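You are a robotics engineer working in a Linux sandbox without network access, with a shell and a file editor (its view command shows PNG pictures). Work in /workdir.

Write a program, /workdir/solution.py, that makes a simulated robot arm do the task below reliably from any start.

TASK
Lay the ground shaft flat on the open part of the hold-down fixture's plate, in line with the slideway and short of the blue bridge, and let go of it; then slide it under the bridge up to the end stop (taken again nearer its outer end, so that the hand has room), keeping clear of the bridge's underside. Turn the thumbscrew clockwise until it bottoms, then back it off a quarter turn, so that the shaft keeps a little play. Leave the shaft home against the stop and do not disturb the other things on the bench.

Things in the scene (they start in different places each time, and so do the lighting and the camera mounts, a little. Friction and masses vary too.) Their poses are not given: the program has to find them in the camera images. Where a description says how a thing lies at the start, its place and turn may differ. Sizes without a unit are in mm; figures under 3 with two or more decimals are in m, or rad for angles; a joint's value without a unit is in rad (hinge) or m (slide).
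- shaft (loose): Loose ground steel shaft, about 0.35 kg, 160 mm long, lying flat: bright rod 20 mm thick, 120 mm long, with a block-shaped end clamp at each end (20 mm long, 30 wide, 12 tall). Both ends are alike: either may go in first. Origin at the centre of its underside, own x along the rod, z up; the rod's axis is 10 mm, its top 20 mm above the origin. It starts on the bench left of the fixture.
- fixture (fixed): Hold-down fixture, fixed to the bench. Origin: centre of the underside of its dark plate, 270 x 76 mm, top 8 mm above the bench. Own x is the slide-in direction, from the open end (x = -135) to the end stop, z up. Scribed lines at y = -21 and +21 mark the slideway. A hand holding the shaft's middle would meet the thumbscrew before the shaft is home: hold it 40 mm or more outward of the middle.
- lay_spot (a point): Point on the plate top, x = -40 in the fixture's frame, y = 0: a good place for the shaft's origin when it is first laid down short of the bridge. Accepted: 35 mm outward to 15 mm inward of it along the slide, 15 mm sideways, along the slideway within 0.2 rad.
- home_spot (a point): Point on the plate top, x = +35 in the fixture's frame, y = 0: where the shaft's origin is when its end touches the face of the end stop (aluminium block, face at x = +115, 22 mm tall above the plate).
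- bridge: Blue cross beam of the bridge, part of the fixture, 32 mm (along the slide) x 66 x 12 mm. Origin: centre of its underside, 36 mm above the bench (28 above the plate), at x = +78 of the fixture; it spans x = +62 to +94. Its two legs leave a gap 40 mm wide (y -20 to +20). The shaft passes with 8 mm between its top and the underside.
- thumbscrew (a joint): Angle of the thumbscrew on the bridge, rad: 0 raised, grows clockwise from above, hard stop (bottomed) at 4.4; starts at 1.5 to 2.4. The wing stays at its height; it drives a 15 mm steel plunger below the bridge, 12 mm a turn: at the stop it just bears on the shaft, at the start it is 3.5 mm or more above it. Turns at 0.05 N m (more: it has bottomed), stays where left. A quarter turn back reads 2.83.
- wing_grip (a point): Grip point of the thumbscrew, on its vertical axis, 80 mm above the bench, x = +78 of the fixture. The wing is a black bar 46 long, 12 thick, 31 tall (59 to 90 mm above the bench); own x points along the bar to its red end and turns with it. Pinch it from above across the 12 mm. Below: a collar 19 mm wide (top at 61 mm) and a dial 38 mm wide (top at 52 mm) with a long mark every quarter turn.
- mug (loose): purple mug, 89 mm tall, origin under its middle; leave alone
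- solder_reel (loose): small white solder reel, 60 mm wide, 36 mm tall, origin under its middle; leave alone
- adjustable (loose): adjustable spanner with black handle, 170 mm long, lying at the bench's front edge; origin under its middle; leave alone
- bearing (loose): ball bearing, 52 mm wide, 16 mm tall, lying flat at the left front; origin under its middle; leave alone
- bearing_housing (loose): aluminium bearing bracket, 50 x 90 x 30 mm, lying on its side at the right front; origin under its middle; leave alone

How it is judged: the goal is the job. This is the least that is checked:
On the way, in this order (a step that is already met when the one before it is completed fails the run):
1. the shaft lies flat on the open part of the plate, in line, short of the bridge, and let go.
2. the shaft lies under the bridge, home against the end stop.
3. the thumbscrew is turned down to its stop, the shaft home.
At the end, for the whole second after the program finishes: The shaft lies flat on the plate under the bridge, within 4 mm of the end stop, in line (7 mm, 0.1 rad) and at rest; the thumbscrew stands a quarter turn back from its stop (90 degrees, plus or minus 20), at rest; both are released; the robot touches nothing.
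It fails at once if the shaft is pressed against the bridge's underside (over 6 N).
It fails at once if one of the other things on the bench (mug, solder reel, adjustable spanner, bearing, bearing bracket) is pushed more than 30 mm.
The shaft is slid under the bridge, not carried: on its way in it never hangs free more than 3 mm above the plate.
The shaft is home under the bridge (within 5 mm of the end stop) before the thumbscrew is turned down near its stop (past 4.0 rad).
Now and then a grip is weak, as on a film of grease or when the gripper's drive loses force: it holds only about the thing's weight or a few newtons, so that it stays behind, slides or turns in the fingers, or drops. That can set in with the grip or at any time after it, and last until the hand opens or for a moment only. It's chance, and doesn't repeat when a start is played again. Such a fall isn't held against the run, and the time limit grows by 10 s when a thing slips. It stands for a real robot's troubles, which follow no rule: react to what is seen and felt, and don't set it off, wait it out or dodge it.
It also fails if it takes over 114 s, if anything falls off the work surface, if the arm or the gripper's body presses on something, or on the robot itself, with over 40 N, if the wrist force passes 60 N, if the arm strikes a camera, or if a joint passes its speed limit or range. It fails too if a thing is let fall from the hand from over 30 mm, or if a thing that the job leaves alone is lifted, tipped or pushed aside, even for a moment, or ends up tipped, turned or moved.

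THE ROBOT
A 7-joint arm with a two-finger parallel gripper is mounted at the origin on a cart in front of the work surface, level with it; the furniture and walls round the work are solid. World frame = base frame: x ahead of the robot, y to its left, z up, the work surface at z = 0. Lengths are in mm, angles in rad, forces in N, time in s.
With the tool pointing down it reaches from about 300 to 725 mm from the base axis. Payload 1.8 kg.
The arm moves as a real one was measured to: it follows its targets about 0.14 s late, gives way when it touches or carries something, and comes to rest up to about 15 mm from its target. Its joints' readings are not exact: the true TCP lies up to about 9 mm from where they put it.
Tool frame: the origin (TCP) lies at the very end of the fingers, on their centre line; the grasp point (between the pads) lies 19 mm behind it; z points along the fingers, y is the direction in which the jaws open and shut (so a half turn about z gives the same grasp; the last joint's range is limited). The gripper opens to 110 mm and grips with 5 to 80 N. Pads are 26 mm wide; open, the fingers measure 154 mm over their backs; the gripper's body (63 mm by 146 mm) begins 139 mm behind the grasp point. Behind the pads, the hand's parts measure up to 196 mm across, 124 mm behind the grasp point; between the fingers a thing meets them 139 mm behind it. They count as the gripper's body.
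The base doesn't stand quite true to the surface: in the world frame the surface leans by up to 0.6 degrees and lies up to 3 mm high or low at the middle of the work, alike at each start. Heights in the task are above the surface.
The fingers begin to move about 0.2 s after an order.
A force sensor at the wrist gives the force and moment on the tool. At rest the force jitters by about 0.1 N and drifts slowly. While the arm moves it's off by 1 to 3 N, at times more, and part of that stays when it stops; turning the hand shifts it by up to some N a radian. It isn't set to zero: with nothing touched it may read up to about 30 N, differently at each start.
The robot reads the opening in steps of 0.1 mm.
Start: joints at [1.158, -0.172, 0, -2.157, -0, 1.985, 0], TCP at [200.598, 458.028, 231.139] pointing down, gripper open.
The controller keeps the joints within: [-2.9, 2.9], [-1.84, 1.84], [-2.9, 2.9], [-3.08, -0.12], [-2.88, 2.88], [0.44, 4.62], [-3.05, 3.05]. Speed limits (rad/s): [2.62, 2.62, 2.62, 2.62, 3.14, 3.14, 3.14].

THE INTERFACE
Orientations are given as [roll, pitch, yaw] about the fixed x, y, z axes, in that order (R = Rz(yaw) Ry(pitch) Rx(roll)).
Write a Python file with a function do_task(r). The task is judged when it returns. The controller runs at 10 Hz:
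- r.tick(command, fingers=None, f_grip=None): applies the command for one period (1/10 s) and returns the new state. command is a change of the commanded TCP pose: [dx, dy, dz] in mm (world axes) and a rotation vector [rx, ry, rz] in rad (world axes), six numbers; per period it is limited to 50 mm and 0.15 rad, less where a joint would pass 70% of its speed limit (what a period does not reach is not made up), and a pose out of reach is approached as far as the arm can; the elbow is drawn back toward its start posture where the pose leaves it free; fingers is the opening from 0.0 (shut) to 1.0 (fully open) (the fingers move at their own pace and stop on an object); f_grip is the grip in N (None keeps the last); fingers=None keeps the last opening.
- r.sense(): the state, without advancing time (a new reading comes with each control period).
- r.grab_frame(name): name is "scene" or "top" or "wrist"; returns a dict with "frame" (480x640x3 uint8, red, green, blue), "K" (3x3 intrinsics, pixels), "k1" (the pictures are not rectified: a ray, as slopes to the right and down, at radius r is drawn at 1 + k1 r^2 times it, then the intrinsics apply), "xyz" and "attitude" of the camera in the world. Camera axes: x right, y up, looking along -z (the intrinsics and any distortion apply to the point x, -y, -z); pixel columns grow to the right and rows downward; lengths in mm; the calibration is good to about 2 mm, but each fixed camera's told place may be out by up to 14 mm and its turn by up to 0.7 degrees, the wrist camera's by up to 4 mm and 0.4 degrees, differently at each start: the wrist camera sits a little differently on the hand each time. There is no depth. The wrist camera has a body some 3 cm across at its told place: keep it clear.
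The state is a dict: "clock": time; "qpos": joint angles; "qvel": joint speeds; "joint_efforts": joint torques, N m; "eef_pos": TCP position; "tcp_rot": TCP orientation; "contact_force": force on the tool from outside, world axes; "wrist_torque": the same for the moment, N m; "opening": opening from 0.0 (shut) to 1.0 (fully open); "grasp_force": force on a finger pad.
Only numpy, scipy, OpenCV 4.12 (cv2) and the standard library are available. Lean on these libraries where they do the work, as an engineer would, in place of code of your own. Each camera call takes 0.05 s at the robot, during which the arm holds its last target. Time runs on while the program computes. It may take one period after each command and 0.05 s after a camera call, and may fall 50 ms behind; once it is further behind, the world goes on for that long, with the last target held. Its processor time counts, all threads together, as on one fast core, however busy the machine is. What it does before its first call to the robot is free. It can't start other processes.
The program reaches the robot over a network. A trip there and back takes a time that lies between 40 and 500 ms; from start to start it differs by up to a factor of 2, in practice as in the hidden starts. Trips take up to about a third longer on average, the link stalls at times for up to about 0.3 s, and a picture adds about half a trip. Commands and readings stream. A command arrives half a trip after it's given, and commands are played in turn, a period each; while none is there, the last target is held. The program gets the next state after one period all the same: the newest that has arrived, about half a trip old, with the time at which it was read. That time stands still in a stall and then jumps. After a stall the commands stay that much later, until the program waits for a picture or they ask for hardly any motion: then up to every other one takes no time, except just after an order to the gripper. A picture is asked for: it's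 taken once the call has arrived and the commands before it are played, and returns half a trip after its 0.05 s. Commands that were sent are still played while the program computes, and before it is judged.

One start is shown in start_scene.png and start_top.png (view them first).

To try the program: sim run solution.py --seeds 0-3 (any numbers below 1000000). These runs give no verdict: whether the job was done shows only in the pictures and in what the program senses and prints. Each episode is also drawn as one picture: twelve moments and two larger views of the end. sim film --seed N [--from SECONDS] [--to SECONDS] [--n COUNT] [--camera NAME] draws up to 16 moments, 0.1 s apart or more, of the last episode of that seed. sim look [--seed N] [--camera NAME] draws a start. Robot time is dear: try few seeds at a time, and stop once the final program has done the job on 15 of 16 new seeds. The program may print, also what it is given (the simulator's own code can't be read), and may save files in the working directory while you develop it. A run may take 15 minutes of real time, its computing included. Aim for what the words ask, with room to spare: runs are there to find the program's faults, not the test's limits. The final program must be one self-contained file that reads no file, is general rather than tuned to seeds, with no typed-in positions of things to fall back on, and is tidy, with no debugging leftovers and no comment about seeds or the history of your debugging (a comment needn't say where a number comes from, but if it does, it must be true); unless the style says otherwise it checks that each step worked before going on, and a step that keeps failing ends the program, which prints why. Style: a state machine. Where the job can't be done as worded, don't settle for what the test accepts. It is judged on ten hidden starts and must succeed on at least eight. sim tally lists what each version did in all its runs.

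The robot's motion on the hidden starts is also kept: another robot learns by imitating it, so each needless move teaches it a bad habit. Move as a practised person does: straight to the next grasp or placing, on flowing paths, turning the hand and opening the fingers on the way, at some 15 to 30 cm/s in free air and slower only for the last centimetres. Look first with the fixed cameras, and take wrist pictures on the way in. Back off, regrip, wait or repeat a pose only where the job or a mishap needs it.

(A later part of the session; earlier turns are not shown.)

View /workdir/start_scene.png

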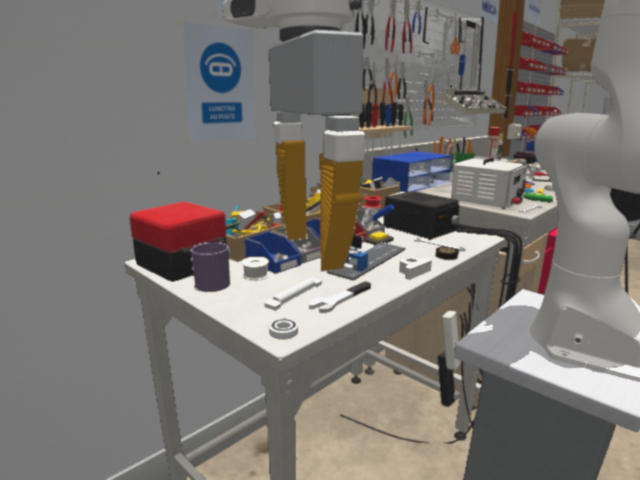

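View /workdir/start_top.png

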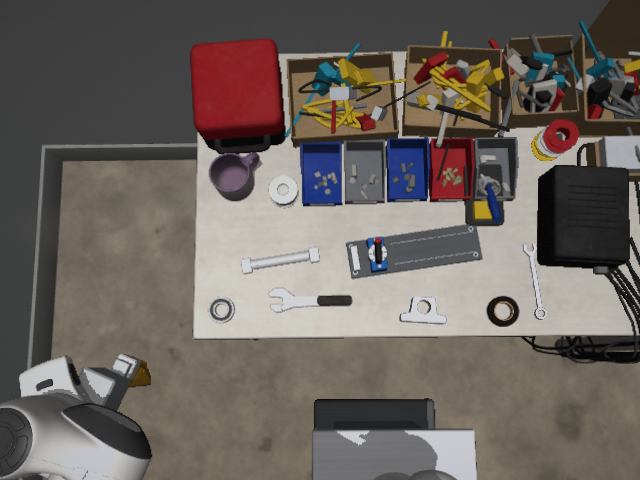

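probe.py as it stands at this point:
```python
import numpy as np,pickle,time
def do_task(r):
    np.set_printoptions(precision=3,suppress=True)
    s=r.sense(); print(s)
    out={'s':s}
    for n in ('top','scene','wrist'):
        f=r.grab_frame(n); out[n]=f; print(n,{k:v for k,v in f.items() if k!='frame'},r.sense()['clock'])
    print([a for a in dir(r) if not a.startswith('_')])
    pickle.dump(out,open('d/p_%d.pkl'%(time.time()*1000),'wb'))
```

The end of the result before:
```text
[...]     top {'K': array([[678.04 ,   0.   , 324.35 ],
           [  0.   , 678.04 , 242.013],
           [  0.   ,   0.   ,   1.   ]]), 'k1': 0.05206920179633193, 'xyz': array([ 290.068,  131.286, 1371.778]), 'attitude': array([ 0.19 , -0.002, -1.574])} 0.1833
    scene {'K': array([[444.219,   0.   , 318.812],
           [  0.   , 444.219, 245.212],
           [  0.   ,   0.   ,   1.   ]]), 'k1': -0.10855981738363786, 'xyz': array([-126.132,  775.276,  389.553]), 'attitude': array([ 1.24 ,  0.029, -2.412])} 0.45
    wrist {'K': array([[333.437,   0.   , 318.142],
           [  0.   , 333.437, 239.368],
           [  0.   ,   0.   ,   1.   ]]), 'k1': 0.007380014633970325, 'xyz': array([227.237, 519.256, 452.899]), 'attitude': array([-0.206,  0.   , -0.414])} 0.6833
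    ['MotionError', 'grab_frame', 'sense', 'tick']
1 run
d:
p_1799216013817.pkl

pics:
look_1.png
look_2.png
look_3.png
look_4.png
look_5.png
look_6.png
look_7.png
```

```bash
cd /workdir; cat > vis0.py <<'E'
import numpy as np,cv2,pickle,glob
from scipy.spatial.transform import Rotation as Rot
def proj(f,P):
    R=Rot.from_euler('xyz',f['attitude']).as_matrix()
    q=(P-f['xyz'])@R
    u=q[...,0]/-q[...,2]; v=q[...,1]/q[...,2]
    s=1+f['k1']*(u*u+v*v);K=f['K']
    return np.stack([K[0,0]*u*s+K[0,2],K[1,1]*v*s+K[1,2]],-1)
d=pickle.load(open(glob.glob('d/p_*')[0],'rb'));f=d['top']
X,Y=np.meshgrid(np.arange(750,300,-.6),np.arange(500,-300,-.6),indexing='ij')
m=proj(f,np.stack([X,Y,0*X+8],-1)).astype('f4')
o=cv2.remap(f['frame'],m[...,0],m[...,1],cv2.INTER_CUBIC)[...,::-1].copy()
for x in range(300,750,100): cv2.putText(o,'-%d'%x,(0,int((750-x)/.6)),0,.5,(0,255,0))
for y in range(-200,500,100): cv2.putText(o,'|%d'%y,(int((500-y)/.6),740),0,.5,(0,255,0))
cv2.imwrite('m.png',o)
E
python3 vis0.py
```

View /workdir/m.png

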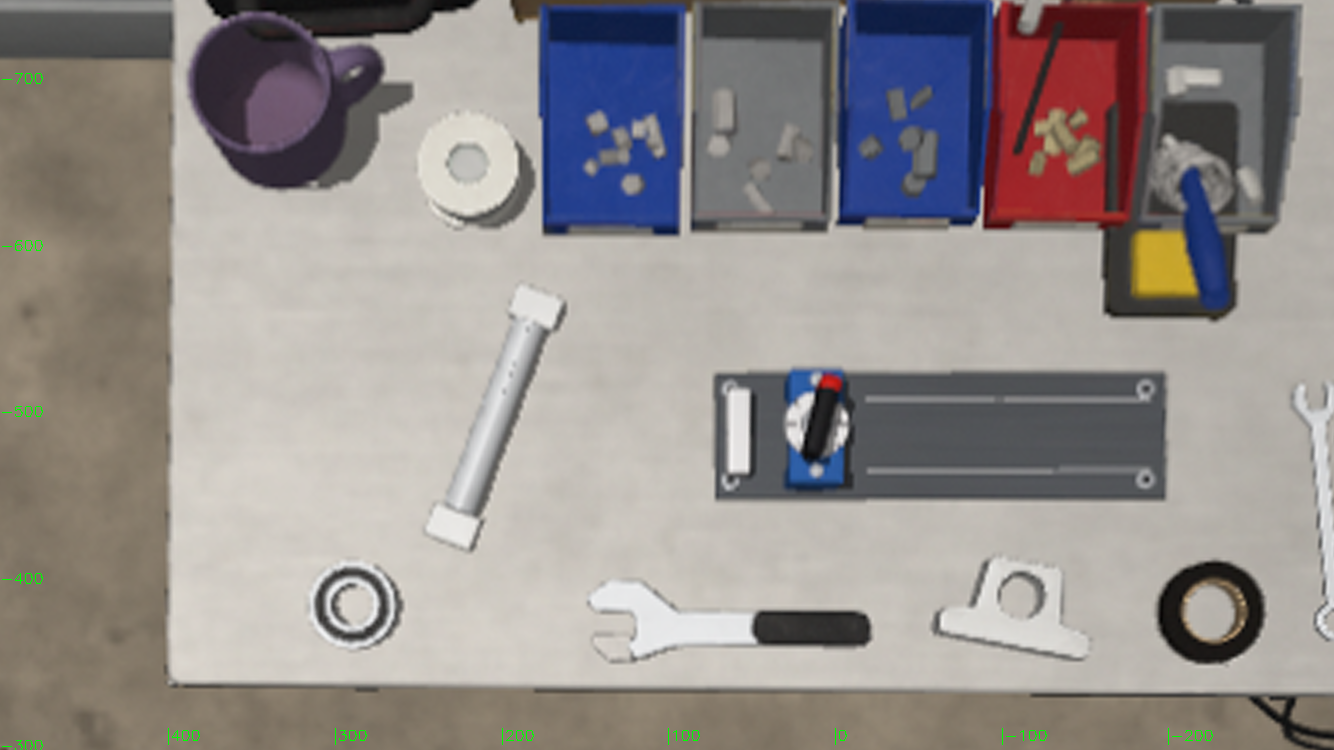

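```bash
cd /workdir; cat > probe.py <<'E'
import numpy as np,pickle,time
from scipy.spatial.transform import Rotation as Rot
def do_task(r):
    s=r.sense(); log=[]; pics=[]
    c=np.r_[200.598, 458.028, 231.139,1.158]
    def tick(n,fing=None):
        nonlocal c
        d=n-c; c=n.copy()
        s=r.tick([*d[:3],0,0,d[3]],fing); log.append((c.copy(),s))
    def mv(g,T,fing=None):
        a=c.copy();g=np.array(g,float);n=int(T*10)
        for i in range(1,n+1):
            t=i/n; tick(a+(g-a)*(10*t**3-15*t**4+6*t**5),fing)
    def pic(): pics.append((len(log),r.grab_frame('wrist'),r.sense()))
    def wait(n):
        for i in range(n): tick(c)
    pic()
    mv([497,203,100,2.77],2.5,.55);pic();wait(12);pic()
    mv([497,203,35,2.77],1);wait(12);pic()
    mv([487,-103,125,1.57],2.5);pic();wait(12);pic()
    mv([487,-103,50,1.57],1);wait(10);pic()
    mv([487,-103,125,1.57],1);mv([487,15,125,2.8],1.5);wait(10);pic()
    mv([487,15,125,0.3],2.5);wait(10);pic()
    pickle.dump((log,pics),open('d/m0.pkl','wb'))
E
sim run probe.py --seeds 0; cat > an.py <<'E'
import pickle,numpy as np,cv2
from scipy.spatial.transform import Rotation as Rot
np.set_printoptions(precision=2,suppress=True,linewidth=200)
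log,pics=pickle.load(open('d/m0.pkl','rb'))
for i,(c,s) in enumerate(log):
    R=Rot.from_euler('xyz',s['tcp_rot']);e=(R*Rot.from_euler('xyz',[np.pi,0,c[3]]).inv()).as_rotvec()
    print(i,'%.2f'%s['clock'],c,s['eef_pos']-c[:3],e*1000,s['contact_force'],s['wrist_torque'],'%.3f'%s['opening'])
for i,f,s in pics:
    R=Rot.from_euler('xyz',s['tcp_rot']);print(i,s['clock'],R.inv().apply(f['xyz']-s['eef_pos']),(R.inv()*Rot.from_euler('xyz',f['attitude'])).as_euler('xyz')*1000)
im=[f['frame'][...,::-1] for i,f,s in pics]
cv2.imwrite('m.png',np.vstack([np.hstack(im[i:i+3]) for i in (0,3,6)]))
E
python3 an.py
```

View /workdir/m.png

```text
seed 0: ran (22.29 s)
  peaks (forces smoothed over 0.04 s; joint_speed as a share of its limit): {'wrist_N': 9.14, 'joint_speed': 0.57}
seed 0 drawn, picture: /workdir/pics/film_2_0.png
1 run
0 0.29 [200.78 457.87 231.06   1.16] [ 0.35  0.15 -0.09] [-0.05  0.21 -1.97] [ 2.54  4.32 -7.74] [ 0.11 -0.14 -0.04] 1.000
1 0.38 [201.94 456.87 230.55   1.17] [-0.82  1.15  0.43] [-0.04  0.2  -8.29] [ 2.42  4.48 -7.7 ] [ 0.11 -0.14 -0.04] 1.000
2 0.48 [204.84 454.38 229.26   1.18] [-3.69  3.63  1.71] [ -0.04   0.22 -24.14] [ 2.43  4.38 -7.78] [ 0.12 -0.13 -0.05] 1.000
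3 0.57 [210.01 449.93 226.97   1.21] [-8.6   7.96  4.  ] [ -0.01   0.31 -52.81] [ 2.03  4.91 -7.99] [ 0.13 -0.13 -0.05] 0.895
4 0.68 [217.77 443.26 223.54   1.25] [-15.19  13.78   7.08] [ -0.52   1.06 -88.55] [ 1.16  5.06 -7.22] [ 0.16 -0.1  -0.05] 0.605
5 0.78 [228.24 434.25 218.91   1.31] [-23.09  20.21  10.28] [  -2.95    3.27 -127.  ] [ 0.85  5.12 -7.2 ] [ 0.18 -0.09 -0.05] 0.556
6 0.88 [241.4  422.92 213.09   1.38] [-31.62  27.4   13.38] [  -5.83    6.56 -167.85] [ 0.87  4.48 -7.83] [ 0.16 -0.08 -0.06] 0.551
7 0.98 [257.07 409.44 206.15   1.47] [-39.68  35.41  16.06] [  -6.99   10.02 -209.2 ] [ 0.72  4.36 -8.42] [ 0.18 -0.09 -0.05] 0.550
8 1.08 [274.96 394.04 198.24   1.56] [-46.8   43.25  18.37] [  -7.88   13.07 -250.72] [ 1.24  6.59 -6.79] [ 0.21 -0.08 -0.05] 0.550
9 1.18 [294.69 377.07 189.51   1.67] [-52.02  49.85  20.26] [  -9.14   13.92 -286.69] [ 1.99  4.53 -7.3 ] [ 0.21 -0.11 -0.05] 0.550
10 1.29 [315.77 358.93 180.18   1.78] [-53.99  53.52  21.06] [ -10.16   13.94 -309.02] [ 0.06  4.57 -7.65] [ 0.2  -0.12 -0.05] 0.550
11 1.38 [337.7  340.07 170.48   1.9 ] [-57.86  57.74  23.04] [ -10.3    13.67 -339.55] [ 2.5   7.24 -7.08] [ 0.19 -0.16 -0.06] 0.550
12 1.49 [359.9  320.96 160.66   2.02] [-57.56  57.19  23.65] [  -8.66   13.46 -345.26] [ 2.34  6.17 -7.24] [ 0.18 -0.19 -0.05] 0.550
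13 1.59 [381.83 302.1  150.96   2.14] [-58.5   56.27  25.25] [  -5.01   13.38 -351.05] [ 0.97  6.29 -6.78] [ 0.15 -0.18 -0.05] 0.550
14 1.69 [402.91 283.96 141.63   2.26] [-58.98  53.94  26.97] [   0.5    13.56 -348.18] [ 1.63  3.82 -8.39] [ 0.1  -0.18 -0.04] 0.550
15 1.78 [422.63 266.99 132.9    2.37] [-59.93  52.5   28.54] [   5.73   13.81 -346.7 ] [-1.31  5.35 -8.42] [ 0.09 -0.17 -0.04] 0.550
16 1.88 [440.53 251.59 124.99   2.46] [-57.03  48.19  28.1 ] [   8.8    11.78 -326.36] [ 2.17  3.77 -7.99] [ 0.07 -0.19 -0.03] 0.550
17 1.98 [456.2  238.1  118.05   2.55] [-52.46  42.18  25.59] [   8.33    6.8  -297.57] [ 1.48  3.45 -7.11] [ 0.09 -0.23 -0.03] 0.550
18 2.08 [469.36 226.78 112.23   2.62] [-49.03  35.73  21.95] [   4.46    1.64 -270.22] [ 1.5   3.78 -8.25] [ 0.07 -0.19 -0.02] 0.550
19 2.18 [479.83 217.77 107.6    2.68] [-42.38  25.88  16.55] [  -1.11   -1.6  -221.82] [-0.24  3.94 -8.74] [ 0.03 -0.19 -0.03] 0.550
20 2.29 [487.59 211.1  104.16   2.72] [-35.07  17.96  12.27] [  -3.35   -1.78 -173.99] [ 2.3   4.24 -7.3 ] [ 0.06 -0.19 -0.02] 0.550
21 2.38 [492.76 206.65 101.88   2.75] [-29.91  13.52   9.95] [  -4.65   -1.85 -143.89] [ 0.24  3.11 -7.74] [ 0.09 -0.19 -0.02] 0.550
22 2.48 [495.66 204.15 100.59   2.76] [-21.4    6.62   6.42] [ -6.83  -1.92 -99.25] [ 0.78  3.28 -8.01] [ 0.1  -0.21 -0.01] 0.550
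23 2.59 [496.82 203.15 100.08   2.77] [-13.88   0.37   3.23] [ -9.62  -1.81 -62.12] [ 0.67  3.16 -7.65] [ 0.1  -0.23 -0.02] 0.550
24 2.68 [497.   203.   100.     2.77] [-9.16 -3.41  1.06] [-11.91  -1.5  -38.31] [ 1.27  3.45 -8.37] [ 0.09 -0.22 -0.  ] 0.550
25 3.04 [497.   203.   100.     2.77] [-4.89 -4.31 -1.03] [-14.09  -0.99  -9.02] [ 0.92  3.8  -7.4 ] [ 0.16 -0.16 -0.02] 0.550
26 3.14 [497.   203.   100.     2.77] [-4.96 -3.77 -0.94] [-13.87  -1.14  -8.01] [ 1.22  3.7  -7.65] [ 0.16 -0.16 -0.01] 0.550
27 3.25 [497.   203.   100.     2.77] [-5.06 -3.4  -0.96] [-13.49  -0.99  -7.49] [ 1.2   3.55 -7.56] [ 0.16 -0.17 -0.02] 0.550
28 3.35 [497.   203.   100.     2.77] [-5.13 -3.23 -1.03] [-12.95  -0.64  -7.42] [ 1.06  3.52 -7.42] [ 0.15 -0.16 -0.01] 0.550
29 3.44 [497.   203.   100.     2.77] [-5.14 -3.16 -1.11] [-12.36  -0.27  -7.59] [ 1.1   3.69 -7.6 ] [ 0.14 -0.17 -0.02] 0.550
30 3.54 [497.   203.   100.     2.77] [-5.15 -3.1  -1.18] [-11.71   0.12  -7.79] [ 1.06  3.58 -7.75] [ 0.15 -0.16 -0.02] 0.550
31 3.64 [497.   203.   100.     2.77] [-5.15 -2.99 -1.24] [-11.06   0.47  -7.95] [ 0.91  3.51 -7.84] [ 0.15 -0.17 -0.02] 0.550
32 3.74 [497.   203.   100.     2.77] [-5.18 -2.82 -1.29] [-10.44   0.79  -7.92] [ 0.84  3.46 -7.7 ] [ 0.14 -0.17 -0.02] 0.550
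33 3.84 [497.   203.   100.     2.77] [-5.22 -2.63 -1.34] [-9.8   1.11 -7.87] [ 0.98  3.54 -7.71] [ 0.14 -0.16 -0.02] 0.550
34 3.94 [497.   203.   100.     2.77] [-5.27 -2.44 -1.38] [-9.19  1.44 -7.82] [ 0.86  3.81 -7.95] [ 0.15 -0.17 -0.01] 0.550
35 4.04 [497.   203.   100.     2.77] [-5.31 -2.28 -1.44] [-8.62  1.75 -7.78] [ 1.05  3.77 -7.51] [ 0.13 -0.17 -0.02] 0.550
36 4.14 [497.   203.   100.     2.77] [-5.35 -2.13 -1.48] [-8.05  2.04 -7.77] [ 0.82  3.37 -7.86] [ 0.14 -0.16 -0.02] 0.550
37 4.52 [497.   203.    99.44   2.77] [-5.4  -1.82 -1.02] [-6.5   2.82 -7.95] [ 0.94  3.67 -7.88] [ 0.13 -0.17 -0.02] 0.550
38 4.61 [497.   203.    96.24   2.77] [-5.4  -1.8   2.19] [-6.44  2.84 -7.96] [ 0.89  3.7  -7.61] [ 0.13 -0.18 -0.02] 0.550
39 4.72 [497.   203.    89.4    2.77] [-5.47 -1.66  8.99] [-6.22  2.99 -7.77] [ 0.91  3.65 -7.67] [ 0.13 -0.17 -0.02] 0.550
40 4.82 [497.   203.    79.37   2.77] [-5.21 -1.4  18.61] [-5.8   2.49 -7.58] [ 0.91  3.58 -7.53] [ 0.13 -0.15 -0.01] 0.550
41 4.91 [497.   203.    67.5    2.77] [-4.17 -1.14 28.56] [-5.75  0.82 -7.58] [ 1.45  3.42 -7.02] [ 0.12 -0.14 -0.02] 0.550
42 5.00 [497.   203.    55.63   2.77] [-2.43 -0.94 35.89] [-6.82 -1.37 -7.58] [ 1.56  3.17 -6.7 ] [ 0.13 -0.15 -0.02] 0.550
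43 5.11 [497.   203.    45.6    2.77] [-0.31 -1.01 36.33] [-9.63 -3.93 -7.34] [ 0.07  3.51 -7.75] [ 0.14 -0.17 -0.02] 0.550
44 5.22 [497.   203.    38.76   2.77] [ 0.66 -1.56 29.86] [-13.63  -4.79  -6.76] [ 2.21  2.6  -7.25] [ 0.15 -0.18 -0.02] 0.550
45 5.30 [497.   203.    35.56   2.77] [ 0.64 -1.95 22.14] [-16.09  -3.77  -6.4 ] [ 1.79  3.08 -8.35] [ 0.16 -0.16 -0.02] 0.550
46 5.41 [497.   203.    35.     2.77] [ 0.3  -2.42 10.24] [-18.78  -1.46  -6.06] [ 0.34  4.58 -9.32] [ 0.16 -0.16 -0.01] 0.550
47 5.51 [497.   203.    35.     2.77] [ 0.19 -2.74  2.41] [-20.81   0.53  -5.92] [ 0.74  3.08 -7.82] [ 0.17 -0.17 -0.02] 0.550
48 5.61 [497.   203.    35.     2.77] [ 0.19 -2.87 -1.36] [-21.54   1.67  -5.91] [ 1.12  4.01 -7.93] [ 0.17 -0.17 -0.02] 0.550
49 5.71 [497.   203.    35.     2.77] [ 0.19 -2.71 -1.97] [-20.72   2.05  -6.11] [ 1.28  3.42 -7.09] [ 0.18 -0.18 -0.01] 0.550
50 5.81 [497.   203.    35.     2.77] [ 0.38 -2.49 -1.99] [-19.5    1.76  -6.42] [ 1.21  3.92 -7.7 ] [ 0.16 -0.17 -0.02] 0.550
51 5.90 [497.   203.    35.     2.77] [ 0.38 -2.32 -2.05] [-18.6    1.97  -6.62] [ 1.11  3.51 -7.38] [ 0.16 -0.17 -0.01] 0.550
52 6.01 [497.   203.    35.     2.77] [ 0.31 -2.08 -2.12] [-17.6    2.32  -6.74] [ 1.03  3.86 -7.43] [ 0.17 -0.18 -0.01] 0.550
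53 6.12 [497.   203.    35.     2.77] [ 0.22 -1.84 -2.19] [-16.66   2.71  -6.83] [ 1.02  3.8  -7.72] [ 0.17 -0.18 -0.02] 0.550
54 6.21 [497.   203.    35.     2.77] [ 0.13 -1.63 -2.25] [-15.89   3.04  -6.87] [ 0.94  3.62 -7.6 ] [ 0.15 -0.18 -0.01] 0.550
55 6.31 [497.   203.    35.     2.77] [ 0.05 -1.43 -2.3 ] [-15.09   3.39  -6.96] [ 0.85  3.57 -7.82] [ 0.16 -0.18 -0.01] 0.550
56 6.41 [497.   203.    35.     2.77] [-0.02 -1.24 -2.36] [-14.31   3.71  -7.04] [ 1.16  3.76 -7.67] [ 0.15 -0.19 -0.02] 0.550
57 6.51 [497.   203.    35.     2.77] [-0.08 -1.06 -2.4 ] [-13.57   4.02  -7.13] [ 0.74  3.52 -7.61] [ 0.14 -0.18 -0.02] 0.550
58 6.61 [497.   203.    35.     2.77] [-0.16 -0.9  -2.46] [-12.85   4.34  -7.22] [ 1.11  3.8  -7.78] [ 0.15 -0.18 -0.01] 0.550
59 6.97 [496.99 202.82  35.05   2.77] [-0.3  -0.31 -2.62] [-10.97   5.12  -6.83] [ 0.82  3.68 -7.63] [ 0.15 -0.17 -0.02] 0.550
60 7.08 [496.95 201.62  35.41   2.76] [-0.27  0.91 -2.98] [-10.87   5.18  -2.15] [ 1.06  3.78 -7.56] [ 0.15 -0.18 -0.02] 0.550
61 7.17 [496.86 198.62  36.29   2.75] [-0.2   3.95 -3.88] [-10.61   5.37   9.57] [ 0.83  4.03 -7.72] [ 0.16 -0.17 -0.01] 0.550
62 7.28 [496.68 193.28  37.86   2.73] [ 0.08  9.   -5.46] [-10.21   5.66  29.71] [ 0.99  3.94 -7.94] [ 0.18 -0.17 -0.02] 0.550
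63 7.38 [496.42 185.28  40.21   2.7 ] [ 0.89 15.63 -7.83] [-9.93  5.93 58.22] [ 1.37  4.2  -7.65] [ 0.19 -0.16 -0.02] 0.550
64 7.47 [496.07 174.47  43.39   2.66] [  2.5   23.31 -11.01] [-9.78  6.17 94.29] [ 0.68  4.61 -7.68] [ 0.2  -0.18 -0.01] 0.550
65 7.58 [495.62 160.88  47.39   2.6 ] [  4.96  31.74 -14.97] [ -9.58   6.4  130.99] [ 1.46  4.64 -8.62] [ 0.2  -0.18 -0.02] 0.550
66 7.67 [495.09 144.7   52.15   2.54] [  7.8   40.5  -19.05] [ -9.11   6.07 163.61] [ 0.06  4.53 -8.21] [ 0.23 -0.19 -0.02] 0.550
67 7.78 [494.49 126.23  57.58   2.47] [ 10.4   48.35 -22.5 ] [ -8.67   4.67 192.72] [ 0.84  4.92 -7.97] [ 0.23 -0.19 -0.02] 0.550
68 7.87 [493.83 105.86  63.57   2.39] [ 12.51  56.02 -25.34] [ -8.11   2.65 222.79] [ 1.57  4.81 -7.07] [ 0.22 -0.2  -0.02] 0.550
69 7.97 [493.11  84.1   69.97   2.3 ] [ 13.67  59.41 -26.49] [ -7.29   2.36 238.04] [ 0.13  4.33 -8.29] [ 0.19 -0.19 -0.02] 0.550
70 8.08 [492.37  61.46  76.63   2.21] [ 14.07  61.1  -26.56] [ -5.51   2.96 247.62] [ 1.29  5.22 -7.19] [ 0.16 -0.18 -0.03] 0.550
71 8.18 [491.63  38.54  83.37   2.13] [ 14.1   63.76 -26.65] [ -2.86   3.33 259.11] [ 0.79  5.73 -7.59] [ 0.15 -0.18 -0.03] 0.550
72 8.28 [490.89  15.9   90.03   2.04] [ 13.93  66.96 -26.99] [  0.27   3.66 270.02] [ 1.84  4.52 -7.96] [ 0.14 -0.18 -0.03] 0.550
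73 8.38 [490.17  -5.86  96.43   1.95] [ 13.57  66.51 -26.36] [  3.5    3.66 267.01] [ 1.37  7.03 -8.66] [ 1.89 -0.44 -0.22] 0.550
74 8.47 [489.51 -26.23 102.42   1.87] [ 11.01  71.04 -26.23] [  9.08   6.28 255.28] [-2.52 13.24 -8.57] [ 3.35  0.64 -0.39] 0.550
75 8.57 [488.91 -44.7  107.85   1.8 ] [  6.53  74.59 -26.43] [ 14.16  13.66 243.42] [ -0.26   8.53 -10.  ] [ 1.31  0.4  -0.17] 0.550
76 8.68 [488.38 -60.88 112.61   1.74] [  7.34  66.18 -24.58] [ 11.42   9.77 226.18] [ 2.42  3.91 -8.78] [ 0.13 -0.25 -0.04] 0.550
77 8.78 [487.93 -74.47 116.61   1.68] [  8.22  51.65 -22.1 ] [  8.44   2.64 199.66] [ 5.03  3.53 -7.55] [-0.03 -0.23 -0.05] 0.550
78 8.88 [487.58 -85.28 119.79   1.64] [  6.31  37.36 -19.48] [  8.84  -0.39 163.52] [ 1.16  3.31 -8.28] [-0.09 -0.16 -0.06] 0.550
79 8.97 [487.32 -93.28 122.14   1.61] [  4.61  30.08 -17.6 ] [  9.89  -1.45 138.05] [ 1.23  2.4  -6.19] [-0.06 -0.14 -0.06] 0.550
80 9.07 [487.14 -98.62 123.71   1.59] [  3.65  23.66 -15.21] [ 10.82  -2.26 107.73] [ 1.35  3.37 -6.89] [-0.01 -0.14 -0.05] 0.550
81 9.18 [ 487.05 -101.62  124.59    1.58] [  3.45  18.02 -13.01] [11.29 -2.82 79.11] [ 1.66  4.06 -7.61] [ 0.01 -0.14 -0.05] 0.550
82 9.28 [ 487.01 -102.82  124.95    1.57] [  3.47  12.38 -11.22] [11.29 -3.04 53.67] [ 2.01  4.42 -6.97] [ 0.02 -0.16 -0.05] 0.550
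83 9.38 [ 487.   -103.    125.      1.57] [ 3.35  7.37 -9.83] [11.24 -3.17 33.72] [ 1.87  4.31 -7.32] [ 0.01 -0.16 -0.06] 0.550
84 9.74 [ 487.   -103.    125.      1.57] [ 3.13  3.44 -8.6 ] [10.39 -2.84 13.54] [ 1.58  4.59 -7.59] [ 0.05 -0.16 -0.05] 0.550
85 9.84 [ 487.   -103.    125.      1.57] [ 3.22  3.94 -8.6 ] [10.32 -2.78 13.44] [ 1.94  4.52 -7.38] [ 0.06 -0.16 -0.06] 0.550
86 9.95 [ 487.   -103.    125.      1.57] [ 3.26  4.16 -8.57] [10.12 -2.74 13.58] [ 1.92  4.66 -7.45] [ 0.06 -0.16 -0.05] 0.550
87 10.04 [ 487.   -103.    125.      1.57] [ 3.24  4.09 -8.55] [ 9.83 -2.69 13.56] [ 1.7   4.64 -7.54] [ 0.05 -0.16 -0.05] 0.550
88 10.14 [ 487.   -103.    125.      1.57] [ 3.2   3.89 -8.5 ] [ 9.46 -2.66 13.31] [ 1.81  4.81 -7.69] [ 0.05 -0.16 -0.05] 0.550
89 10.24 [ 487.   -103.    125.      1.57] [ 3.17  3.69 -8.46] [ 9.09 -2.64 13.07] [ 1.82  4.64 -7.33] [ 0.05 -0.17 -0.05] 0.550
90 10.34 [ 487.   -103.    125.      1.57] [ 3.13  3.55 -8.44] [ 8.74 -2.58 12.92] [ 1.97  4.5  -7.65] [ 0.06 -0.16 -0.05] 0.550
91 10.44 [ 487.   -103.    125.      1.57] [ 3.12  3.47 -8.4 ] [ 8.39 -2.54 12.92] [ 1.86  4.8  -7.42] [ 0.06 -0.16 -0.05] 0.550
92 10.54 [ 487.   -103.    125.      1.57] [ 3.11  3.4  -8.36] [ 8.05 -2.52 12.93] [ 2.09  4.63 -7.5 ] [ 0.06 -0.16 -0.05] 0.550
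93 10.64 [ 487.   -103.    125.      1.57] [ 3.1   3.33 -8.33] [ 7.71 -2.47 12.93] [ 1.82  4.38 -7.63] [ 0.07 -0.16 -0.06] 0.550
94 10.73 [ 487.   -103.    125.      1.57] [ 3.08  3.26 -8.31] [ 7.42 -2.44 12.91] [ 1.92  4.53 -7.78] [ 0.06 -0.15 -0.05] 0.550
95 10.85 [ 487.   -103.    125.      1.57] [ 3.07  3.16 -8.27] [ 7.06 -2.4  12.87] [ 1.86  4.6  -7.65] [ 0.07 -0.17 -0.05] 0.550
96 11.20 [ 487.   -103.    124.36    1.57] [ 3.02  2.92 -7.57] [ 6.28 -2.29 12.72] [ 1.95  4.7  -7.62] [ 0.07 -0.16 -0.06] 0.550
97 11.31 [ 487.   -103.    120.66    1.57] [ 3.02  2.91 -3.86] [ 6.24 -2.3  12.72] [ 1.77  4.66 -7.77] [ 0.07 -0.16 -0.05] 0.550
98 11.39 [ 487.   -103.    112.77    1.57] [3.02 2.91 4.03] [ 6.14 -2.3  12.76] [ 1.83  4.57 -7.47] [ 0.07 -0.16 -0.06] 0.550
99 11.49 [ 487.   -103.    101.19    1.57] [ 3.03  2.88 15.63] [ 5.93 -2.29 12.79] [ 1.75  4.68 -7.67] [ 0.07 -0.16 -0.05] 0.550
100 11.59 [ 487.   -103.     87.5     1.57] [ 2.59  2.87 28.94] [ 5.86 -1.41 12.7 ] [ 1.84  4.87 -6.78] [ 0.06 -0.18 -0.05] 0.550
101 11.70 [ 487.   -103.     73.81    1.57] [ 1.64  2.74 38.52] [ 5.07 -0.82 12.4 ] [ 1.56  3.97 -6.23] [ 0.08 -0.15 -0.05] 0.550
102 11.80 [ 487.   -103.     62.23    1.57] [ 1.2   2.25 40.86] [ 2.69 -2.01 12.11] [ 1.51  4.54 -6.47] [ 0.08 -0.17 -0.05] 0.550
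103 11.90 [ 487.   -103.     54.34    1.57] [ 0.4   1.68 36.02] [-0.2  -0.73 12.1 ] [ 2.45  3.95 -7.34] [ 0.08 -0.16 -0.06] 0.550
104 12.00 [ 487.   -103.     50.64    1.57] [-0.32  1.06 25.69] [-3.35  1.76 12.43] [ 2.28  3.71 -8.53] [ 0.09 -0.17 -0.05] 0.550
105 12.10 [ 487.   -103.     50.      1.57] [-1.04  0.49 13.53] [-6.01  5.45 12.91] [ 1.86  4.6  -8.85] [ 0.1  -0.17 -0.05] 0.550
106 12.20 [ 487.   -103.     50.      1.57] [-1.49  0.03  4.17] [-7.72  9.31 13.32] [ 2.06  3.96 -7.56] [ 0.11 -0.18 -0.05] 0.550
107 12.30 [ 487.   -103.     50.      1.57] [-1.58 -0.25 -0.77] [-8.46 11.76 13.51] [ 1.65  4.89 -8.53] [ 0.1  -0.2  -0.06] 0.550
108 12.40 [ 487.   -103.     50.      1.57] [-1.58 -0.31 -1.95] [-8.42 12.25 13.46] [ 1.46  4.84 -7.64] [ 0.12 -0.16 -0.05] 0.550
109 12.50 [ 487.   -103.     50.      1.57] [-1.31 -0.37 -1.9 ] [-8.32 11.42 13.29] [ 2.03  4.79 -7.4 ] [ 0.1  -0.21 -0.06] 0.550
110 12.60 [ 487.   -103.     50.      1.57] [-1.23 -0.38 -1.89] [-8.11 11.14 13.16] [ 2.21  4.71 -7.27] [ 0.12 -0.2  -0.06] 0.550
111 12.70 [ 487.   -103.     50.      1.57] [-1.2  -0.34 -1.9 ] [-7.88 11.03 13.11] [ 2.02  4.71 -7.54] [ 0.1  -0.19 -0.06] 0.550
112 12.80 [ 487.   -103.     50.      1.57] [-1.19 -0.28 -1.92] [-7.63 10.99 13.09] [ 1.89  4.87 -7.32] [ 0.1  -0.19 -0.05] 0.550
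113 12.89 [ 487.   -103.     50.      1.57] [-1.17 -0.21 -1.92] [-7.42 10.94 13.1 ] [ 1.87  4.64 -7.45] [ 0.11 -0.2  -0.06] 0.550
114 13.00 [ 487.   -103.     50.      1.57] [-1.16 -0.14 -1.94] [-7.17 10.9  13.1 ] [ 2.06  4.57 -7.59] [ 0.1  -0.19 -0.06] 0.550
115 13.11 [ 487.   -103.     50.      1.57] [-1.15 -0.09 -1.95] [-6.94 10.85 13.08] [ 2.05  4.78 -7.57] [ 0.09 -0.19 -0.05] 0.550
116 13.47 [ 487.   -103.     50.64    1.57] [-1.13  0.01 -2.61] [-6.38 10.74 12.96] [ 1.94  4.78 -7.59] [ 0.09 -0.19 -0.05] 0.550
117 13.57 [ 487.   -103.     54.34    1.57] [-1.12  0.01 -6.32] [-6.35 10.72 12.95] [ 1.98  4.49 -7.58] [ 0.1  -0.2  -0.05] 0.550
118 13.68 [ 487.   -103.     62.23    1.57] [ -1.11   0.07 -14.2 ] [-6.28 10.71 13.02] [ 1.9   4.71 -7.39] [ 0.09 -0.19 -0.05] 0.550
119 13.78 [ 487.   -103.     73.81    1.57] [ -1.09   0.12 -25.78] [-6.14 10.66 13.04] [ 1.81  4.78 -7.52] [ 0.09 -0.17 -0.05] 0.550
120 13.88 [ 487.   -103.     87.5     1.57] [ -0.25   0.01 -38.57] [-6.29  8.79 13.02] [ 1.29  4.79 -8.31] [ 0.1  -0.18 -0.05] 0.550
121 13.97 [ 487.   -103.    101.19    1.57] [  0.9   -0.04 -47.72] [-5.78  7.63 12.91] [ 0.67  4.67 -6.94] [ 0.1  -0.18 -0.05] 0.550
122 14.08 [ 487.   -103.    112.77    1.57] [  1.83   0.19 -48.54] [-3.95  8.64 12.74] [ 1.62  5.15 -6.96] [ 0.09 -0.19 -0.06] 0.550
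123 14.17 [ 487.   -103.    120.66    1.57] [  2.72   0.41 -44.79] [-2.4   8.06 12.59] [ 1.79  5.5  -7.15] [ 0.08 -0.2  -0.05] 0.550
124 14.27 [ 487.   -103.    124.36    1.57] [  3.69   0.72 -33.16] [-0.83  5.34 12.45] [ 1.8   3.32 -7.79] [ 0.08 -0.21 -0.05] 0.550
125 14.38 [ 487.   -103.    125.      1.57] [  4.22   1.06 -18.14] [ 0.36  0.83 12.35] [ 2.27  3.5  -6.77] [ 0.08 -0.18 -0.05] 0.550
126 14.47 [ 487.   -102.68  125.      1.57] [ 4.18  0.95 -9.9 ] [ 0.79 -2.4   8.98] [ 1.9   4.71 -6.58] [ 0.08 -0.15 -0.04] 0.550
127 14.57 [ 487.   -100.73  125.      1.59] [ 3.85 -0.83 -5.74] [  0.96  -4.38 -11.38] [ 1.73  4.38 -6.89] [ 0.08 -0.15 -0.05] 0.550
128 14.68 [487.   -96.17 125.     1.64] [ 3.6  -5.18 -5.22] [  1.12  -4.05 -58.67] [ 1.84  4.43 -8.26] [ 0.05 -0.14 -0.06] 0.550
129 14.78 [487.   -88.62 125.     1.72] [  3.51 -11.49  -5.3 ] [   1.24   -3.03 -134.24] [ 1.84  4.27 -7.29] [ 0.03 -0.16 -0.06] 0.550
130 14.87 [487.   -78.23 125.     1.83] [  3.8  -19.6   -5.33] [   1.18   -2.47 -224.64] [ 1.28  3.78 -8.68] [ 0.03 -0.15 -0.05] 0.550
131 14.97 [487.   -65.54 125.     1.96] [  4.46 -27.51  -5.38] [   0.79   -1.66 -301.73] [ 1.13  4.62 -7.69] [ 0.03 -0.16 -0.05] 0.550
132 15.07 [487.   -51.35 125.     2.11] [  5.22 -35.91  -5.45] [   0.21   -0.79 -375.5 ] [ 1.28  4.6  -6.7 ] [ 0.02 -0.16 -0.05] 0.550
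133 15.18 [487.   -36.65 125.     2.26] [  6.4  -41.17  -5.53] [  -0.67    0.31 -411.78] [ 1.41  4.77 -7.29] [-0.   -0.16 -0.05] 0.550
134 15.28 [487.   -22.46 125.     2.41] [  7.74 -43.49  -5.7 ] [  -1.42    1.19 -430.98] [ 1.8   4.01 -8.23] [ 0.03 -0.18 -0.04] 0.550
135 15.38 [487.    -9.77 125.     2.54] [  8.82 -42.26  -6.15] [  -2.16    2.12 -426.72] [ 2.52  2.85 -6.84] [ 0.05 -0.19 -0.04] 0.550
136 15.47 [487.     0.62 125.     2.65] [  9.29 -37.7   -6.61] [  -2.89    3.2  -390.83] [ 1.62  3.91 -7.56] [ 0.1  -0.18 -0.02] 0.550
137 15.57 [487.     8.17 125.     2.73] [  9.34 -30.67  -6.81] [  -3.49    3.81 -329.51] [ 0.63  2.91 -7.09] [ 0.13 -0.2  -0.03] 0.550
138 15.68 [487.    12.73 125.     2.78] [  9.15 -21.36  -6.77] [  -3.95    3.96 -242.66] [ 2.31  3.88 -8.52] [ 0.17 -0.19 -0.02] 0.550
139 15.77 [487.    14.68 125.     2.8 ] [  8.97 -14.77  -6.62] [  -4.17    3.8  -178.15] [ 1.72  4.15 -7.4 ] [ 0.18 -0.18 -0.02] 0.550
140 15.88 [487.   15.  125.    2.8] [ 8.78 -7.19 -6.46] [ -4.29   3.64 -99.97] [ 1.62  4.2  -7.92] [ 0.19 -0.18 -0.  ] 0.550
141 15.97 [487.   15.  125.    2.8] [ 8.69 -3.18 -6.4 ] [ -4.31   3.58 -54.23] [ 1.03  4.53 -7.79] [ 0.18 -0.18 -0.01] 0.550
142 16.08 [487.   15.  125.    2.8] [ 8.65 -1.68 -6.41] [ -4.28   3.64 -30.53] [ 1.47  3.54 -7.75] [ 0.15 -0.18 -0.02] 0.550
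143 16.18 [487.   15.  125.    2.8] [ 8.65 -1.6  -6.4 ] [ -4.27   3.63 -22.51] [ 0.9   3.62 -7.55] [ 0.12 -0.19 -0.  ] 0.550
144 16.27 [487.   15.  125.    2.8] [ 8.65 -1.61 -6.4 ] [ -4.26   3.64 -18.99] [ 1.05  3.43 -7.56] [ 0.11 -0.18 -0.02] 0.550
145 16.38 [487.   15.  125.    2.8] [ 8.65 -1.6  -6.4 ] [ -4.26   3.66 -17.65] [ 0.78  3.35 -7.69] [ 0.11 -0.18 -0.02] 0.550
146 16.40 [487.   15.  125.    2.8] [ 8.65 -1.6  -6.4 ] [ -4.25   3.65 -17.48] [ 0.76  3.47 -7.6 ] [ 0.12 -0.18 -0.01] 0.550
147 16.57 [487.   15.  125.    2.8] [ 8.65 -1.6  -6.4 ] [ -4.26   3.65 -17.02] [ 1.14  3.74 -7.6 ] [ 0.11 -0.19 -0.01] 0.550
148 16.68 [487.   15.  125.    2.8] [ 8.65 -1.6  -6.4 ] [ -4.26   3.65 -16.97] [ 1.04  3.62 -7.51] [ 0.11 -0.18 -0.02] 0.550
149 16.77 [487.   15.  125.    2.8] [ 8.65 -1.6  -6.4 ] [ -4.26   3.66 -16.97] [ 0.91  3.42 -7.66] [ 0.1  -0.18 -0.01] 0.550
150 16.88 [487.   15.  125.    2.8] [ 8.65 -1.56 -6.4 ] [ -4.26   3.65 -16.9 ] [ 1.06  3.72 -7.58] [ 0.11 -0.17 -0.01] 0.550
151 17.27 [487.   15.  125.    2.8] [ 8.64 -1.2  -6.4 ] [ -4.25   3.65 -14.66] [ 1.03  3.66 -7.65] [ 0.12 -0.17 -0.01] 0.550
152 17.37 [487.    15.   125.     2.79] [ 8.64 -1.2  -6.4 ] [-4.24  3.66 -4.84] [ 0.95  3.57 -7.63] [ 0.11 -0.18 -0.01] 0.550
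153 17.48 [487.    15.   125.     2.76] [ 8.64 -1.2  -6.4 ] [-4.19  3.73 19.64] [ 0.98  3.86 -7.6 ] [ 0.11 -0.18 -0.01] 0.550
154 17.58 [487.    15.   125.     2.72] [ 8.64 -1.26 -6.4 ] [-4.11  3.82 63.1 ] [ 0.96  3.73 -7.66] [ 0.12 -0.18 -0.02] 0.550
155 17.68 [487.    15.   125.     2.66] [ 8.65 -1.63 -6.4 ] [ -3.93   3.95 125.4 ] [ 0.6   3.98 -7.83] [ 0.11 -0.18 -0.01] 0.550
156 17.77 [487.    15.   125.     2.57] [ 8.67 -2.12 -6.4 ] [ -3.74   4.07 189.76] [ 0.87  3.88 -7.91] [ 0.11 -0.18 -0.01] 0.550
157 17.88 [487.    15.   125.     2.46] [ 8.66 -2.2  -6.4 ] [ -3.61   4.2  253.95] [ 1.46  4.2  -8.06] [ 0.11 -0.18 -0.03] 0.550
158 17.98 [487.    15.   125.     2.32] [ 8.66 -2.2  -6.4 ] [ -3.49   4.31 309.72] [-0.16  4.65 -7.66] [ 0.1  -0.18 -0.03] 0.550
159 18.07 [487.    15.   125.     2.17] [ 8.66 -2.19 -6.4 ] [ -3.33   4.44 383.81] [ 0.83  4.93 -7.31] [ 0.12 -0.18 -0.03] 0.550
160 18.18 [487.    15.   125.     2.01] [ 8.66 -2.2  -6.4 ] [ -3.24   4.52 427.53] [ 0.79  3.31 -8.56] [ 0.11 -0.18 -0.03] 0.550
161 18.27 [487.    15.   125.     1.83] [ 8.66 -2.14 -6.4 ] [ -3.15   4.6  472.01] [ 1.22  3.73 -7.43] [ 0.09 -0.19 -0.04] 0.550
162 18.38 [487.    15.   125.     1.64] [ 8.65 -1.72 -6.4 ] [ -3.12   4.68 513.76] [ 2.18  4.83 -6.19] [ 0.09 -0.18 -0.05] 0.550
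163 18.48 [487.    15.   125.     1.46] [ 8.63 -0.88 -6.4 ] [ -3.14   4.77 554.3 ] [ 1.61  4.31 -8.58] [ 0.1  -0.18 -0.04] 0.550
164 18.57 [487.    15.   125.     1.27] [ 8.6   0.07 -6.4 ] [ -3.18   4.87 591.06] [ 0.65  5.02 -7.17] [ 0.09 -0.18 -0.05] 0.550
165 18.68 [487.    15.   125.     1.09] [ 8.57  0.89 -6.41] [ -3.26   4.97 620.08] [ 2.27  4.64 -7.71] [ 0.11 -0.18 -0.05] 0.550
166 18.77 [487.    15.   125.     0.93] [ 8.56  1.26 -6.41] [ -3.43   5.07 637.08] [ 2.24  4.44 -6.32] [ 0.11 -0.18 -0.05] 0.550
167 18.88 [487.    15.   125.     0.78] [ 8.56  1.19 -6.42] [ -3.67   5.15 638.29] [ 1.97  6.15 -7.88] [ 0.1  -0.18 -0.05] 0.550
168 18.98 [487.    15.   125.     0.64] [ 8.57  0.93 -6.42] [ -3.97   5.2  620.59] [ 1.67  4.45 -8.51] [ 0.09 -0.17 -0.05] 0.550
169 19.07 [487.    15.   125.     0.53] [ 8.57  0.7  -6.43] [ -4.3    5.19 582.19] [ 1.2   4.14 -8.78] [ 0.09 -0.17 -0.06] 0.550
170 19.18 [487.    15.   125.     0.44] [ 8.57  0.58 -6.44] [ -4.65   5.12 529.73] [ 1.95  4.72 -6.91] [ 0.11 -0.16 -0.06] 0.550
171 19.27 [487.    15.   125.     0.38] [ 8.57  0.54 -6.44] [ -4.93   5.04 479.92] [ 1.25  4.44 -8.08] [ 0.1  -0.17 -0.06] 0.550
172 19.38 [487.    15.   125.     0.34] [ 8.57  0.48 -6.44] [ -5.22   4.88 408.75] [ 2.28  3.99 -8.65] [ 0.1  -0.17 -0.06] 0.550
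173 19.48 [487.    15.   125.     0.31] [ 8.57  0.37 -6.44] [ -5.41   4.73 349.76] [ 2.25  4.04 -8.14] [ 0.11 -0.16 -0.04] 0.550
174 19.57 [487.   15.  125.    0.3] [ 8.57  0.23 -6.45] [ -5.52   4.59 297.86] [ 3.25  4.08 -7.62] [ 0.1  -0.17 -0.05] 0.550
175 19.68 [487.   15.  125.    0.3] [ 8.58  0.21 -6.45] [ -5.61   4.47 258.17] [ 2.76  4.49 -8.23] [ 0.11 -0.16 -0.04] 0.550
176 19.77 [487.   15.  125.    0.3] [ 8.58  0.21 -6.45] [ -5.66   4.4  234.29] [ 2.89  4.27 -7.62] [ 0.1  -0.16 -0.04] 0.550
177 19.88 [487.   15.  125.    0.3] [ 8.58  0.2  -6.45] [ -5.69   4.37 222.94] [ 2.56  3.98 -7.88] [ 0.11 -0.16 -0.04] 0.550
178 19.98 [487.   15.  125.    0.3] [ 8.57  0.21 -6.45] [ -5.69   4.37 218.08] [ 2.82  4.11 -7.65] [ 0.11 -0.16 -0.04] 0.550
179 20.07 [487.   15.  125.    0.3] [ 8.57  0.21 -6.45] [ -5.69   4.36 216.48] [ 3.02  4.4  -7.64] [ 0.1  -0.16 -0.03] 0.550
180 20.18 [487.   15.  125.    0.3] [ 8.57  0.2  -6.45] [ -5.69   4.36 215.69] [ 3.24  4.32 -7.36] [ 0.11 -0.16 -0.04] 0.550
181 20.27 [487.   15.  125.    0.3] [ 8.57  0.2  -6.45] [ -5.7    4.36 215.36] [ 2.96  4.22 -7.63] [ 0.1  -0.17 -0.04] 0.550
182 20.38 [487.   15.  125.    0.3] [ 8.57  0.14 -6.46] [ -5.69   4.38 215.09] [ 3.04  4.26 -7.6 ] [ 0.1  -0.16 -0.04] 0.550
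183 20.48 [487.   15.  125.    0.3] [ 8.57 -0.1  -6.45] [ -5.66   4.37 214.61] [ 3.04  4.33 -7.57] [ 0.1  -0.17 -0.04] 0.550
184 20.58 [487.   15.  125.    0.3] [ 8.59 -0.49 -6.45] [ -5.61   4.36 213.78] [ 3.17  4.38 -7.62] [ 0.1  -0.17 -0.05] 0.550
185 20.68 [487.   15.  125.    0.3] [ 8.6  -0.83 -6.45] [ -5.56   4.36 213.08] [ 3.27  4.35 -7.9 ] [ 0.1  -0.16 -0.04] 0.550
0 0.1833 [  66.54   -0.75 -221.93] [2936.17   -0.02 1571.1 ]
25 2.9417 [  66.86   -1.11 -222.2 ] [2936.13    0.01 1576.78]
37 4.4167 [  66.58   -0.76 -221.93] [2935.71   -0.43 1571.05]
59 6.8833 [  66.55   -0.75 -221.94] [2935.62   -0.58 1570.98]
84 9.6417 [  66.84   -0.97 -221.8 ] [2936.54    0.12 1567.36]
96 11.1 [  66.55   -0.74 -221.93] [2936.45    0.02 1571.06]
116 13.3833 [  66.55   -0.75 -221.92] [2935.95   -0.07 1571.06]
151 17.175 [  66.49   -0.85 -221.93] [2936.17   -0.01 1571.37]
186 20.9167 [  66.67   -1.04 -221.93] [2936.16    0.02 1570.52]
```

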